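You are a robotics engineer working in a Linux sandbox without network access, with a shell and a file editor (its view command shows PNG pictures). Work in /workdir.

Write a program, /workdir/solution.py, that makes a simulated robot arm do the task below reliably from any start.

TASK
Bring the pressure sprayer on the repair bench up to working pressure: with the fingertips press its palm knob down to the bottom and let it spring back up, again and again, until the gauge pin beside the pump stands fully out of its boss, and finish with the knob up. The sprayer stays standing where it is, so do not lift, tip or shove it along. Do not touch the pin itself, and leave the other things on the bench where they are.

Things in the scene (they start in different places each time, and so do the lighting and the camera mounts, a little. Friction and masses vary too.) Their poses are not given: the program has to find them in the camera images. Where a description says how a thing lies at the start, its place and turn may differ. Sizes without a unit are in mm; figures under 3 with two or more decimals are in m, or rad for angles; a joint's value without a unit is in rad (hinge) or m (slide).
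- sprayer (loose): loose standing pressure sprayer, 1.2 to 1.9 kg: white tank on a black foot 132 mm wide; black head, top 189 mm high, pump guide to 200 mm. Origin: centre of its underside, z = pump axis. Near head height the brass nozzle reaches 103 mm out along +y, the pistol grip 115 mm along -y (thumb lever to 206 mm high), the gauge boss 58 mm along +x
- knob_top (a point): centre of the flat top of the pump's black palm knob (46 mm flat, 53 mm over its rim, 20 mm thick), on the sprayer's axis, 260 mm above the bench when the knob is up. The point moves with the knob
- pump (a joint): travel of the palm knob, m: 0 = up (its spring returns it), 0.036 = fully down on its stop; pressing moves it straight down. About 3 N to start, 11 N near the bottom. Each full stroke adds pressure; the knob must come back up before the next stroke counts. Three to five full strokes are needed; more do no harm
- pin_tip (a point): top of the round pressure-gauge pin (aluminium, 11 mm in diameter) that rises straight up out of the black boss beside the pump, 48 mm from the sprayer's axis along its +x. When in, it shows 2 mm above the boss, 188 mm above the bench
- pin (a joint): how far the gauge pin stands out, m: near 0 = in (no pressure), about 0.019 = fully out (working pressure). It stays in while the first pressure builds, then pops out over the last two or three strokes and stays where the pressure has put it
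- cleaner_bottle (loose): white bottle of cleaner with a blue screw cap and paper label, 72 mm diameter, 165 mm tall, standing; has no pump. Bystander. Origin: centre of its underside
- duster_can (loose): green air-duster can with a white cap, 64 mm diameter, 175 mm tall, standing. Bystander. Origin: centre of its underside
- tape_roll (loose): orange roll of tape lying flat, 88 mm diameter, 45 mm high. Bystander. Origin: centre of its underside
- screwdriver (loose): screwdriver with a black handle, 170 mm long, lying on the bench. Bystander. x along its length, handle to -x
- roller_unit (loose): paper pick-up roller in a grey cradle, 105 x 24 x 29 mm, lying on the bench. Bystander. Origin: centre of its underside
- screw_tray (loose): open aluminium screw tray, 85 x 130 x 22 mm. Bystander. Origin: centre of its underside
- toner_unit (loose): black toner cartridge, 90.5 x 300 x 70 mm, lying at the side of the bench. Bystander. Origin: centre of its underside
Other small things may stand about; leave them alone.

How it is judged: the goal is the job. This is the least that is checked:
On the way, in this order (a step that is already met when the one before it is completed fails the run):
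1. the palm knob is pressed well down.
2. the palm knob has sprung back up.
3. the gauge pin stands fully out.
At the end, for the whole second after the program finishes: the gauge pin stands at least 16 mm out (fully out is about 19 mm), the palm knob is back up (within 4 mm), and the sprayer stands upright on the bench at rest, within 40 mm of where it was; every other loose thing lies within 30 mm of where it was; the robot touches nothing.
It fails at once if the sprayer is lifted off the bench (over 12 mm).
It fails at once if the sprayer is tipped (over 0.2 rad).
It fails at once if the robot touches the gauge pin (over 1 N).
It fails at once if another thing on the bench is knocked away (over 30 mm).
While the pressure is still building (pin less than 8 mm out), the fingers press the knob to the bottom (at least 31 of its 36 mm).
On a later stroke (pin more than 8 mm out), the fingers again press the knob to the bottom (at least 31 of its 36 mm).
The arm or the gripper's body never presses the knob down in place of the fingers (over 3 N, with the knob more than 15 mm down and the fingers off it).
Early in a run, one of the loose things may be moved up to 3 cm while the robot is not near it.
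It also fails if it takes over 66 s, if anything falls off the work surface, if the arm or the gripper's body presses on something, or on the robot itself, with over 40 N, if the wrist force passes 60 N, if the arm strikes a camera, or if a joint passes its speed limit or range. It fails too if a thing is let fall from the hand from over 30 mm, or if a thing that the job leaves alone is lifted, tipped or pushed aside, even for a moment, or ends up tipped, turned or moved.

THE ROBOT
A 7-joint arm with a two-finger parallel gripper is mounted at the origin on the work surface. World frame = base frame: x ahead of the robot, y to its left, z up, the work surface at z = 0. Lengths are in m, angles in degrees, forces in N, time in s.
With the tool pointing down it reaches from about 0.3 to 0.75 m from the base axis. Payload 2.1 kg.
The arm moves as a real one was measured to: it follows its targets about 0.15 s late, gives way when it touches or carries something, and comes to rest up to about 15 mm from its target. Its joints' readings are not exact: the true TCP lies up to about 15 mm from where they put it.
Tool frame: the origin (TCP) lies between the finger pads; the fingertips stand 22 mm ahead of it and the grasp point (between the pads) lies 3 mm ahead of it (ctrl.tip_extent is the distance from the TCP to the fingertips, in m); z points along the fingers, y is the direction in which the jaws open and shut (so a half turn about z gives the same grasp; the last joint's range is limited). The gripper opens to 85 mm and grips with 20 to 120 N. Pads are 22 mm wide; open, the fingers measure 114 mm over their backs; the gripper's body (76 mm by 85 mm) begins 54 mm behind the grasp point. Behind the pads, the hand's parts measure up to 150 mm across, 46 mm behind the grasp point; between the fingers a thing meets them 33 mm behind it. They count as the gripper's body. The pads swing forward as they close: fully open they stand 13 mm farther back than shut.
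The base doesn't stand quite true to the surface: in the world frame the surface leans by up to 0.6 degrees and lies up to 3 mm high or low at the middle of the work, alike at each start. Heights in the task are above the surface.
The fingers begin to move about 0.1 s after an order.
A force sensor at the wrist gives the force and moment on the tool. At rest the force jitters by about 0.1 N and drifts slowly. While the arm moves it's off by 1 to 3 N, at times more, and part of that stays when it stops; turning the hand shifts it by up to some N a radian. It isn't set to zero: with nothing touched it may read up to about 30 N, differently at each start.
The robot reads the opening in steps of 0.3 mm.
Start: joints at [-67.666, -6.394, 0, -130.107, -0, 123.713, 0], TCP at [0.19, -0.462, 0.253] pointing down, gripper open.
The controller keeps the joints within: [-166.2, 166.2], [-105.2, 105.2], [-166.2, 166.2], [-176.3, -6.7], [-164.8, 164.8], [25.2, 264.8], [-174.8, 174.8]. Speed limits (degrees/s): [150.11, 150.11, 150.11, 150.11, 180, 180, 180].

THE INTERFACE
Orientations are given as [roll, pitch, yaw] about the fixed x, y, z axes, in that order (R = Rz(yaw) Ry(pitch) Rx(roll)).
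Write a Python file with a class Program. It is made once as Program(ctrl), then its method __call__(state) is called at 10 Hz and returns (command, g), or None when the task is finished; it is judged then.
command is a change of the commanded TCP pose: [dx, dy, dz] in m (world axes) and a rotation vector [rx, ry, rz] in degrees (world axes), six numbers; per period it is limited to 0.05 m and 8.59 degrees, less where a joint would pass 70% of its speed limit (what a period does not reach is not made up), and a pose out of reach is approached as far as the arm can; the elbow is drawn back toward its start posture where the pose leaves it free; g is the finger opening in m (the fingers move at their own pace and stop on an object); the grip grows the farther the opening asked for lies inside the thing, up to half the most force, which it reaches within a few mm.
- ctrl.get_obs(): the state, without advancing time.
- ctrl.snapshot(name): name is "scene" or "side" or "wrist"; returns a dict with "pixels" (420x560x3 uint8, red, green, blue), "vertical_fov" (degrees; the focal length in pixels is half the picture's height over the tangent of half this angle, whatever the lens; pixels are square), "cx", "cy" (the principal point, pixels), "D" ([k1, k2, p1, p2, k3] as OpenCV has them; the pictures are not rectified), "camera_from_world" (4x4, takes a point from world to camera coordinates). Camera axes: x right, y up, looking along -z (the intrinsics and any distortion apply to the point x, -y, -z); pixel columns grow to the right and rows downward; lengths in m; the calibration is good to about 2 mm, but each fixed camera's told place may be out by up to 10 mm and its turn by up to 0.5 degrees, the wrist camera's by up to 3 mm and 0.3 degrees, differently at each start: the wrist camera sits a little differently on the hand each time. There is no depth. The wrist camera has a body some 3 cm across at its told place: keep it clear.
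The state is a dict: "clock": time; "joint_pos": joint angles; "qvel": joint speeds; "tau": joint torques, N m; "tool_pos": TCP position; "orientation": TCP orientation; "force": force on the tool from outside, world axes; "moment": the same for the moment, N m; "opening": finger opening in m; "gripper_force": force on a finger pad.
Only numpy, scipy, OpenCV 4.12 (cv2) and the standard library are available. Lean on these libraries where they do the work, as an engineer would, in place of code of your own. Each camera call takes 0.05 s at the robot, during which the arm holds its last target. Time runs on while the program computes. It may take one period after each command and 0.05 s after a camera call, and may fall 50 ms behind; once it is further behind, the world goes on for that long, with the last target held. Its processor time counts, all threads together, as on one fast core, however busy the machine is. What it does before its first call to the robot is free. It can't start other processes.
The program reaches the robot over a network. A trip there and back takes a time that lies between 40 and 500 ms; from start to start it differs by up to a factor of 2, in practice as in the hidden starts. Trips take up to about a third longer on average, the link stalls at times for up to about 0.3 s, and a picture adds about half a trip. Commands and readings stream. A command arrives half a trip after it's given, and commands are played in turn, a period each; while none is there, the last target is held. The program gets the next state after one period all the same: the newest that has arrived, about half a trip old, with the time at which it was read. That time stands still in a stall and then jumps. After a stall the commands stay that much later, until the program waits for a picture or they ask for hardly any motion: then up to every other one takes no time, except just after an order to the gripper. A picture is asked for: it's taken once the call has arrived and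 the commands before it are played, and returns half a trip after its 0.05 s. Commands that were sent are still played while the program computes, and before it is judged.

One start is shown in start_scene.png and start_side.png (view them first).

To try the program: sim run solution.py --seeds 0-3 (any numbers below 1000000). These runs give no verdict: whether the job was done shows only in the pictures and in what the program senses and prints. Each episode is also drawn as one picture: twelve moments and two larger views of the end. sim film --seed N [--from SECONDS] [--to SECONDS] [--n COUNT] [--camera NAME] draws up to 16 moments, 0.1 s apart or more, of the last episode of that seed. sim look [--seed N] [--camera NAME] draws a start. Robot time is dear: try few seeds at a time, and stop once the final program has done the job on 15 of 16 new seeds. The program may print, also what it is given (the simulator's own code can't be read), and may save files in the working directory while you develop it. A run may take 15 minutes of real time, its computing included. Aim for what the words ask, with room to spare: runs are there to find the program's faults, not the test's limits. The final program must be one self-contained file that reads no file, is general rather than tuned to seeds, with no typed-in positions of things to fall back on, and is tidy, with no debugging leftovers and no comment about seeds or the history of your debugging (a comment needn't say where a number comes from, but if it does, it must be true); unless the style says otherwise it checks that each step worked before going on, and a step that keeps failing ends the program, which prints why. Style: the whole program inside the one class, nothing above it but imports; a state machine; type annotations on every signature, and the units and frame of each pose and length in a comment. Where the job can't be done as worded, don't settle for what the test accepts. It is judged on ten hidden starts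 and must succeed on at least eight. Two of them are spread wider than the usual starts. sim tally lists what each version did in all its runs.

View /workdir/start_scene.png

View /workdir/start_side.png

```bash
cd /workdir; ls -la; sim --help; sim run --help; sim look --help; sim film --help; nproc; python3 -c "import cv2,scipy;print(cv2.__version__,scipy.__version__)"
```

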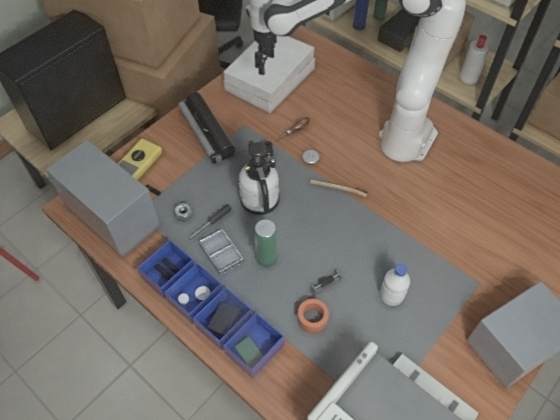

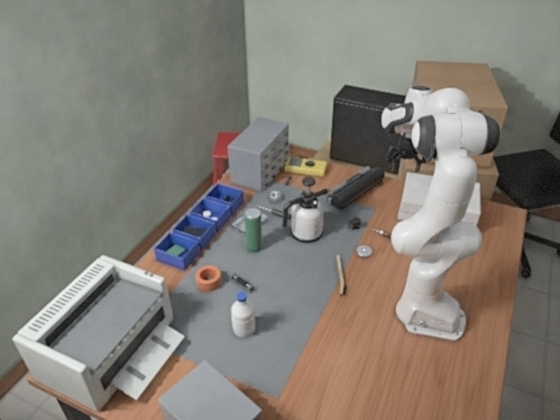

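```text
total 644
drwxr-xr-x  3 agent agent   4096 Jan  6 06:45 .
drwxr-xr-x 23 root  root    4096 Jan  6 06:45 ..
drwxr-xr-x  2 agent agent   4096 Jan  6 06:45 pics
-rw-r--r--  1 agent agent 323754 Jan  1  1970 start_scene.png
-rw-r--r--  1 agent agent 315499 Jan  1  1970 start_side.png
usage: sim [-h] {run,look,film,tally} ...

positional arguments:
  {run,look,film,tally}

options:
  -h, --help            show this help message and exit
usage: sim run [-h] [--seeds SEEDS] [--film] program

positional arguments:
  program

options:
  -h, --help     show this help message and exit
  --seeds SEEDS
  --film
usage: sim look [-h] [--seed SEED] [--camera CAMERA]

options:
  -h, --help       show this help message and exit
  --seed SEED
  --camera CAMERA
usage: sim film [-h] [--seed SEED] [--from START] [--to STOP] [--n N]
                [--camera CAMERA]

options:
  -h, --help       show this help message and exit
  --seed SEED
  --from START
  --to STOP
  --n N
  --camera CAMERA
4
4.12.0 1.16.1
```

```bash
cd /workdir; for s in 1 2 3 4 5 6; do for c in scene side; do sim look --seed $s --camera $c; done; done; sim look --seed 1 --camera wrist; ls pics; sim tally
```

```text
picture: /workdir/pics/look_1.png
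picture: /workdir/pics/look_2.png
picture: /workdir/pics/look_3.png
picture: /workdir/pics/look_4.png
picture: /workdir/pics/look_5.png
picture: /workdir/pics/look_6.png
picture: /workdir/pics/look_7.png
picture: /workdir/pics/look_8.png
picture: /workdir/pics/look_9.png
picture: /workdir/pics/look_10.png
picture: /workdir/pics/look_11.png
picture: /workdir/pics/look_12.png
picture: /workdir/pics/look_13.png
look_1.png
look_10.png
look_11.png
look_12.png
look_13.png
look_2.png
look_3.png
look_4.png
look_5.png
look_6.png
look_7.png
look_8.png
look_9.png
no runs yet
```

```bash
cd /workdir; python3 -c "
import cv2,numpy as np
I=[cv2.imread(f'pics/look_{i}.png') for i in range(1,14)]
print([i.shape for i in I])
cv2.imwrite('m1.png',np.vstack([np.hstack(I[0:6:2]),np.hstack(I[6:12:2])]))
cv2.imwrite('m2.png',np.vstack([np.hstack(I[1:6:2]),np.hstack(I[7:12:2])]))
"
```

View /workdir/m1.png

View /workdir/m2.png

View /workdir/pics/look_13.png

```text
[(420, 560, 3), (420, 560, 3), (420, 560, 3), (420, 560, 3), (420, 560, 3), (420, 560, 3), (420, 560, 3), (420, 560, 3), (420, 560, 3), (420, 560, 3), (420, 560, 3), (420, 560, 3), (420, 560, 3)]
```

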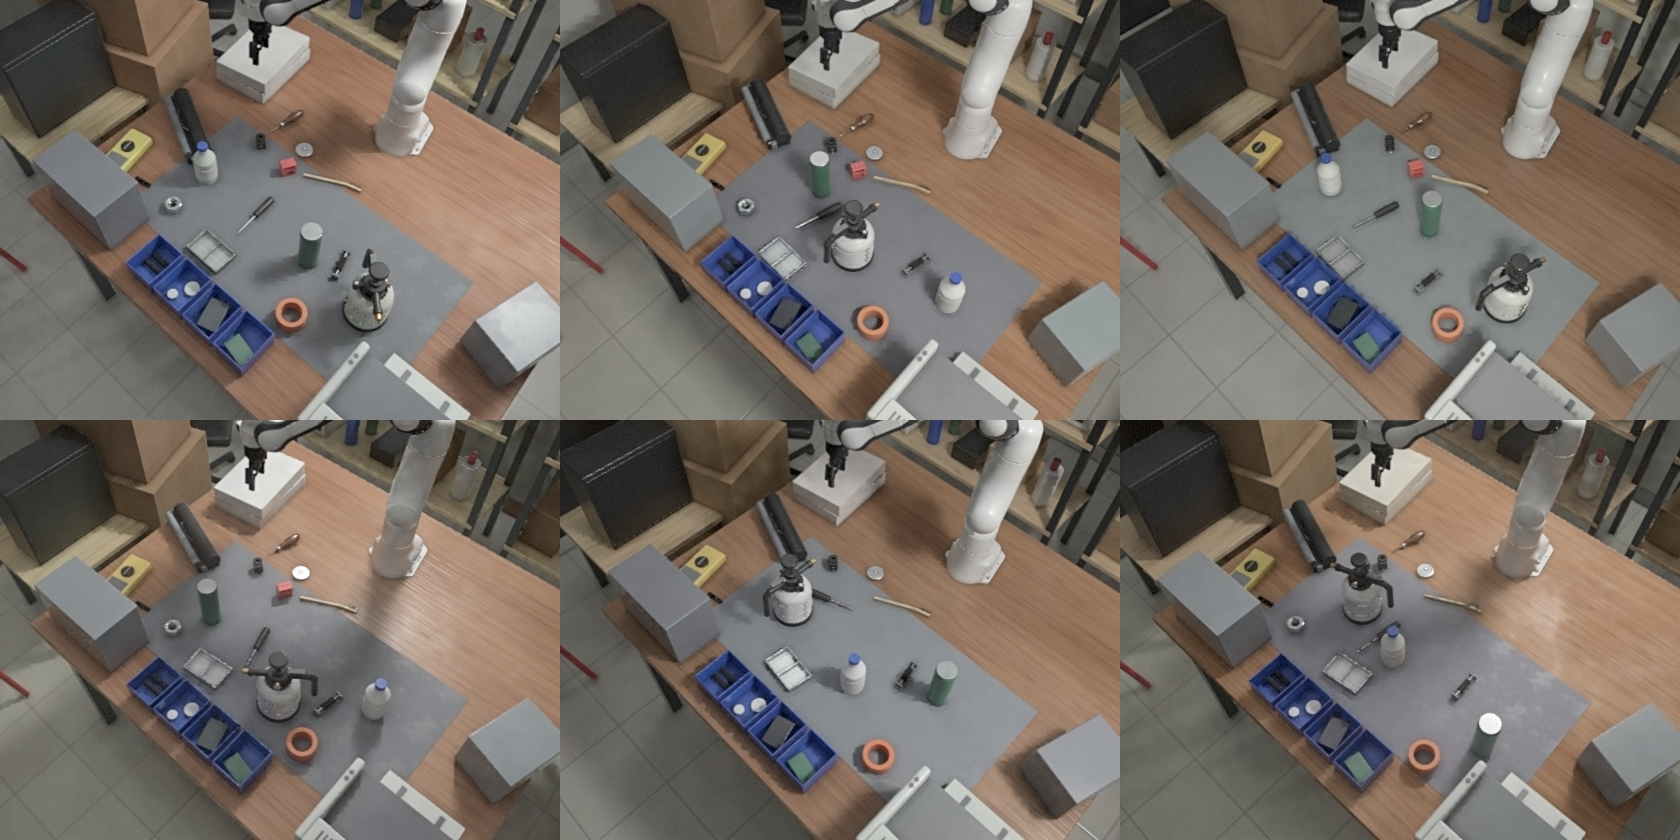

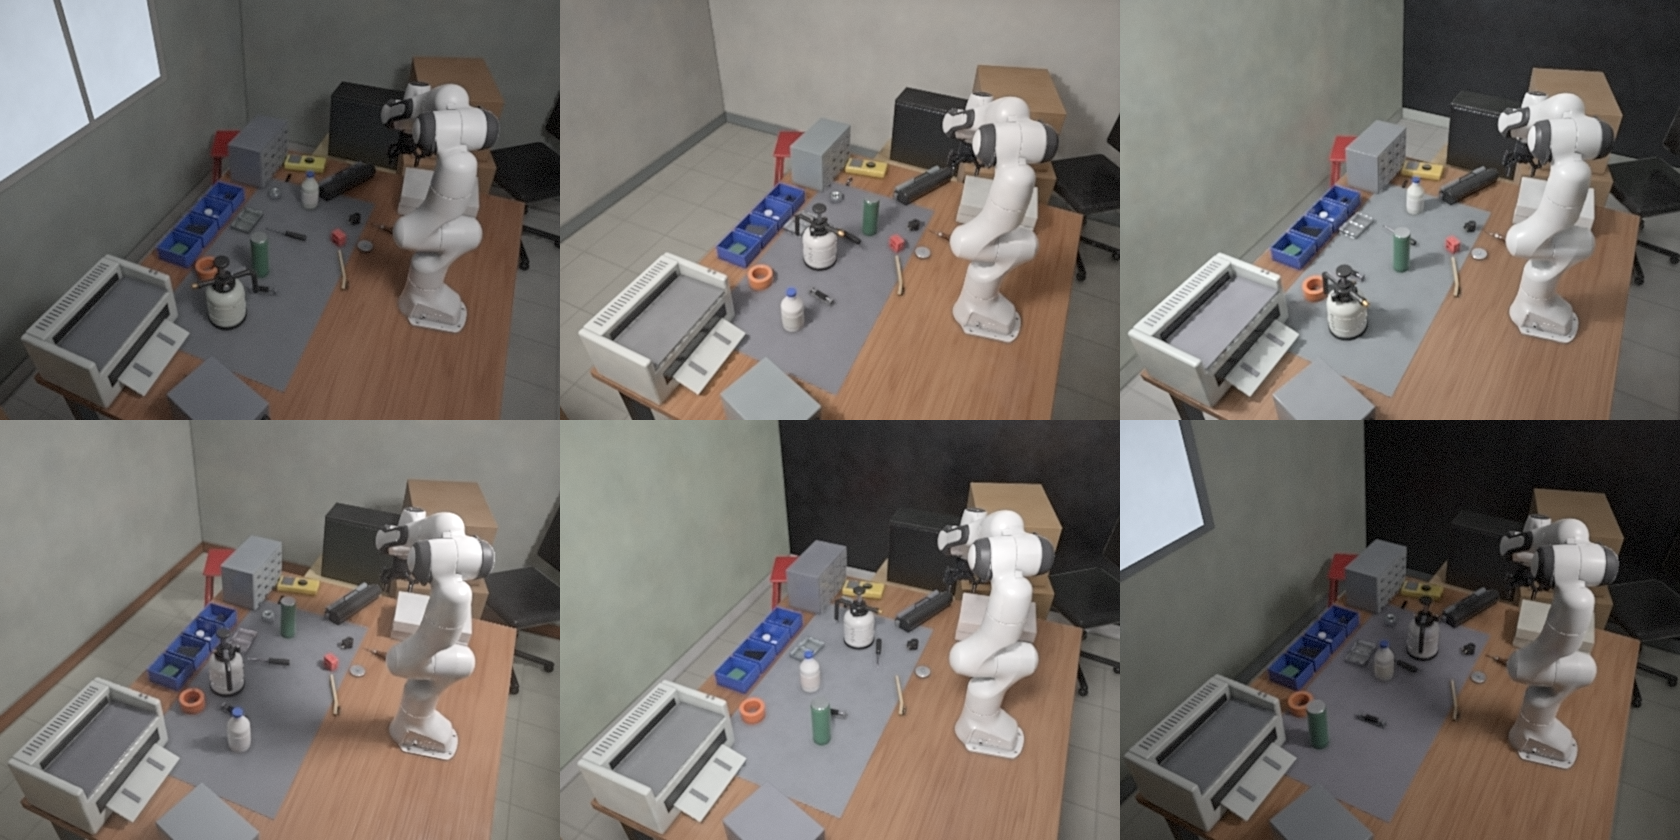

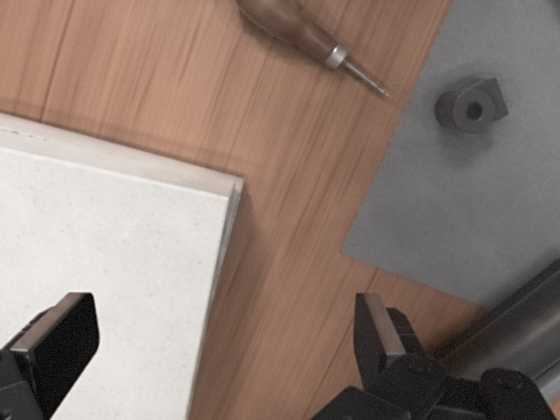

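```bash
cd /workdir; mkdir -p d; cat > probe.py <<'E'
import numpy as np, pickle, time, os
class Program:
    def __init__(s,ctrl):
        s.c=ctrl
    def __call__(s,st):
        o={'st':st}
        print(st, s.c.tip_extent,[a for a in dir(s.c) if a[0]!='_'])
        for n in ('scene','side','wrist'):
            o[n]=s.c.snapshot(n); print(n,{k:(np.round(v,4).tolist()) for k,v in o[n].items() if k!='pixels'}, s.c.get_obs()['clock'])
        pickle.dump(o,open('/workdir/d/p%d.pkl'%len([f for f in os.listdir('/workdir/d') if f[0]=='p']),'wb'))
        return None
E
time sim run probe.py --seeds 1-2; ls d pics
```

```text
seed 1: ran (2.05 s)
  peaks (forces smoothed over 0.04 s; joint_speed as a share of its limit): {'wrist_N': 0.05, 'joint_speed': 0.0}
  printed:
    {'clock': 0.0, 'joint_pos': array([-6.76662844e+01, -6.07737836e+00,  2.47219832e-05, -1.30066990e+02,
            5.16357817e-05,  1.23722041e+02, -7.91019399e-05]), 'qvel': array([-0.0516231 ,  0.00834792,  0.06390498,  0.04016164,  0.03533641,
            0.02436698,  0.0307582 ]), 'tau': array([ -0.04419925, -27.94936063,  -0.07679877,  23.66233211,
             0.70883875,   2.59455087,  -0.04437415]), 'tool_pos': array([ 0.18995638, -0.46238536,  0.25088189]), 'orientation': array([-179.99995943,    0.26757039,  -67.66620941]), 'force': array([ 0.69206155, -4.68290967, -2.08908598]), 'moment': array([ 0.01258844, -0.00849234,  0.00636194]), 'gripper_force': 0.0, 'opening': 0.085428} 0.022 ['PlanningError', 'get_obs', 'snapshot', 'tip_extent']
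    scene {'vertical_fov': 40.6839, 'cx': 272.9583, 'cy': 203.5463, 'D': [-0.029, 0.0, 0.0, 0.0, 0.0], 'camera_from_world': [[-0.671, 0.7414, 0.01, 0.4291], [-0.6169, -0.5657, 0.5471, 0.2307], [0.4113, 0.3609, 0.837, -1.9738], [0.0, 0.0, 0.0, 1.0]]} 0.1667
    side {'vertical_fov': 45.9687, 'cx': 275.2202, 'cy': 212.0072, 'D': [0.0242, 0.0, 0.0, 0.0, 0.0], 'camera_from_world': [[-0.9093, -0.4159, -0.0156, 0.4856], [0.2525, -0.5809, 0.7738, -0.3187], [-0.3309, 0.6997, 0.6332, -1.7031], [0.0, 0.0, 0.0, 1.0]]} 0.4333
    wrist {'vertical_fov': 50.9609, 'cx': 284.2884, 'cy': 216.5812, 'D': [-0.0975, 0.0, 0.0, 0.0, 0.0], 'camera_from_world': [[0.9251, 0.3797, -0.0006, -0.0181], [-0.3654, 0.8897, -0.2739, 0.5153], [-0.1034, 0.2536, 0.9618, -0.2403], [0.0, 0.0, 0.0, 1.0]]} 0.6917
seed 2: ran (1.97 s)
  peaks (forces smoothed over 0.04 s; joint_speed as a share of its limit): {'wrist_N': 0.05, 'joint_speed': 0.0}
  printed:
    {'clock': 0.0, 'joint_pos': array([-6.76660489e+01, -6.07737237e+00,  1.37263387e-04, -1.30066832e+02,
           -1.38740540e-04,  1.23722182e+02,  3.75131556e-05]), 'qvel': array([ 0.02791356,  0.02983144,  0.03803719, -0.0456744 ,  0.02868941,
           -0.00310725,  0.01411385]), 'tau': array([ -0.05226741, -27.99794404,  -0.15590633,  23.59874794,
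             0.67619033,   2.57781443,  -0.1007972 ]), 'tool_pos': array([ 0.18995932, -0.46238604,  0.2508833 ]), 'orientation': array([179.99987026,   0.26727813, -67.66587296]), 'force': array([-0.19299479, -1.7248373 , -6.96529547]), 'moment': array([ 0.04508816, -0.10020844,  0.02221588]), 'gripper_force': 0.0, 'opening': 0.085428} 0.022 ['PlanningError', 'get_obs', 'snapshot', 'tip_extent']
    scene {'vertical_fov': 40.6839, 'cx': 272.9583, 'cy': 203.5463, 'D': [-0.029, 0.0, 0.0, 0.0, 0.0], 'camera_from_world': [[-0.6775, 0.7355, -0.0065, 0.4531], [-0.6144, -0.561, 0.5548, 0.225], [0.4044, 0.3799, 0.832, -2.0042], [0.0, 0.0, 0.0, 1.0]]} 0.2417
    side {'vertical_fov': 45.9687, 'cx': 275.2202, 'cy': 212.0072, 'D': [0.0242, 0.0, 0.0, 0.0, 0.0], 'camera_from_world': [[-0.897, -0.4419, -0.0008, 0.4982], [0.2794, -0.5684, 0.7739, -0.3459], [-0.3425, 0.694, 0.6333, -1.7164], [0.0, 0.0, 0.0, 1.0]]} 0.4083
    wrist {'vertical_fov': 50.9609, 'cx': 284.2884, 'cy': 216.5812, 'D': [-0.0975, 0.0, 0.0, 0.0, 0.0], 'camera_from_world': [[0.9251, 0.3797, -0.0006, -0.0181], [-0.3654, 0.8897, -0.2739, 0.5153], [-0.1034, 0.2536, 0.9618, -0.2403], [0.0, 0.0, 0.0, 1.0]]} 0.625
2 run
d:
p0.pkl
p1.pkl

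pics:
look_1.png
look_10.png
look_11.png
look_12.png
look_13.png
look_2.png
look_3.png
look_4.png
look_5.png
look_6.png
look_7.png
look_8.png
look_9.png

real	0m4.268s
user	0m0.027s
sys	0m0.006s
```

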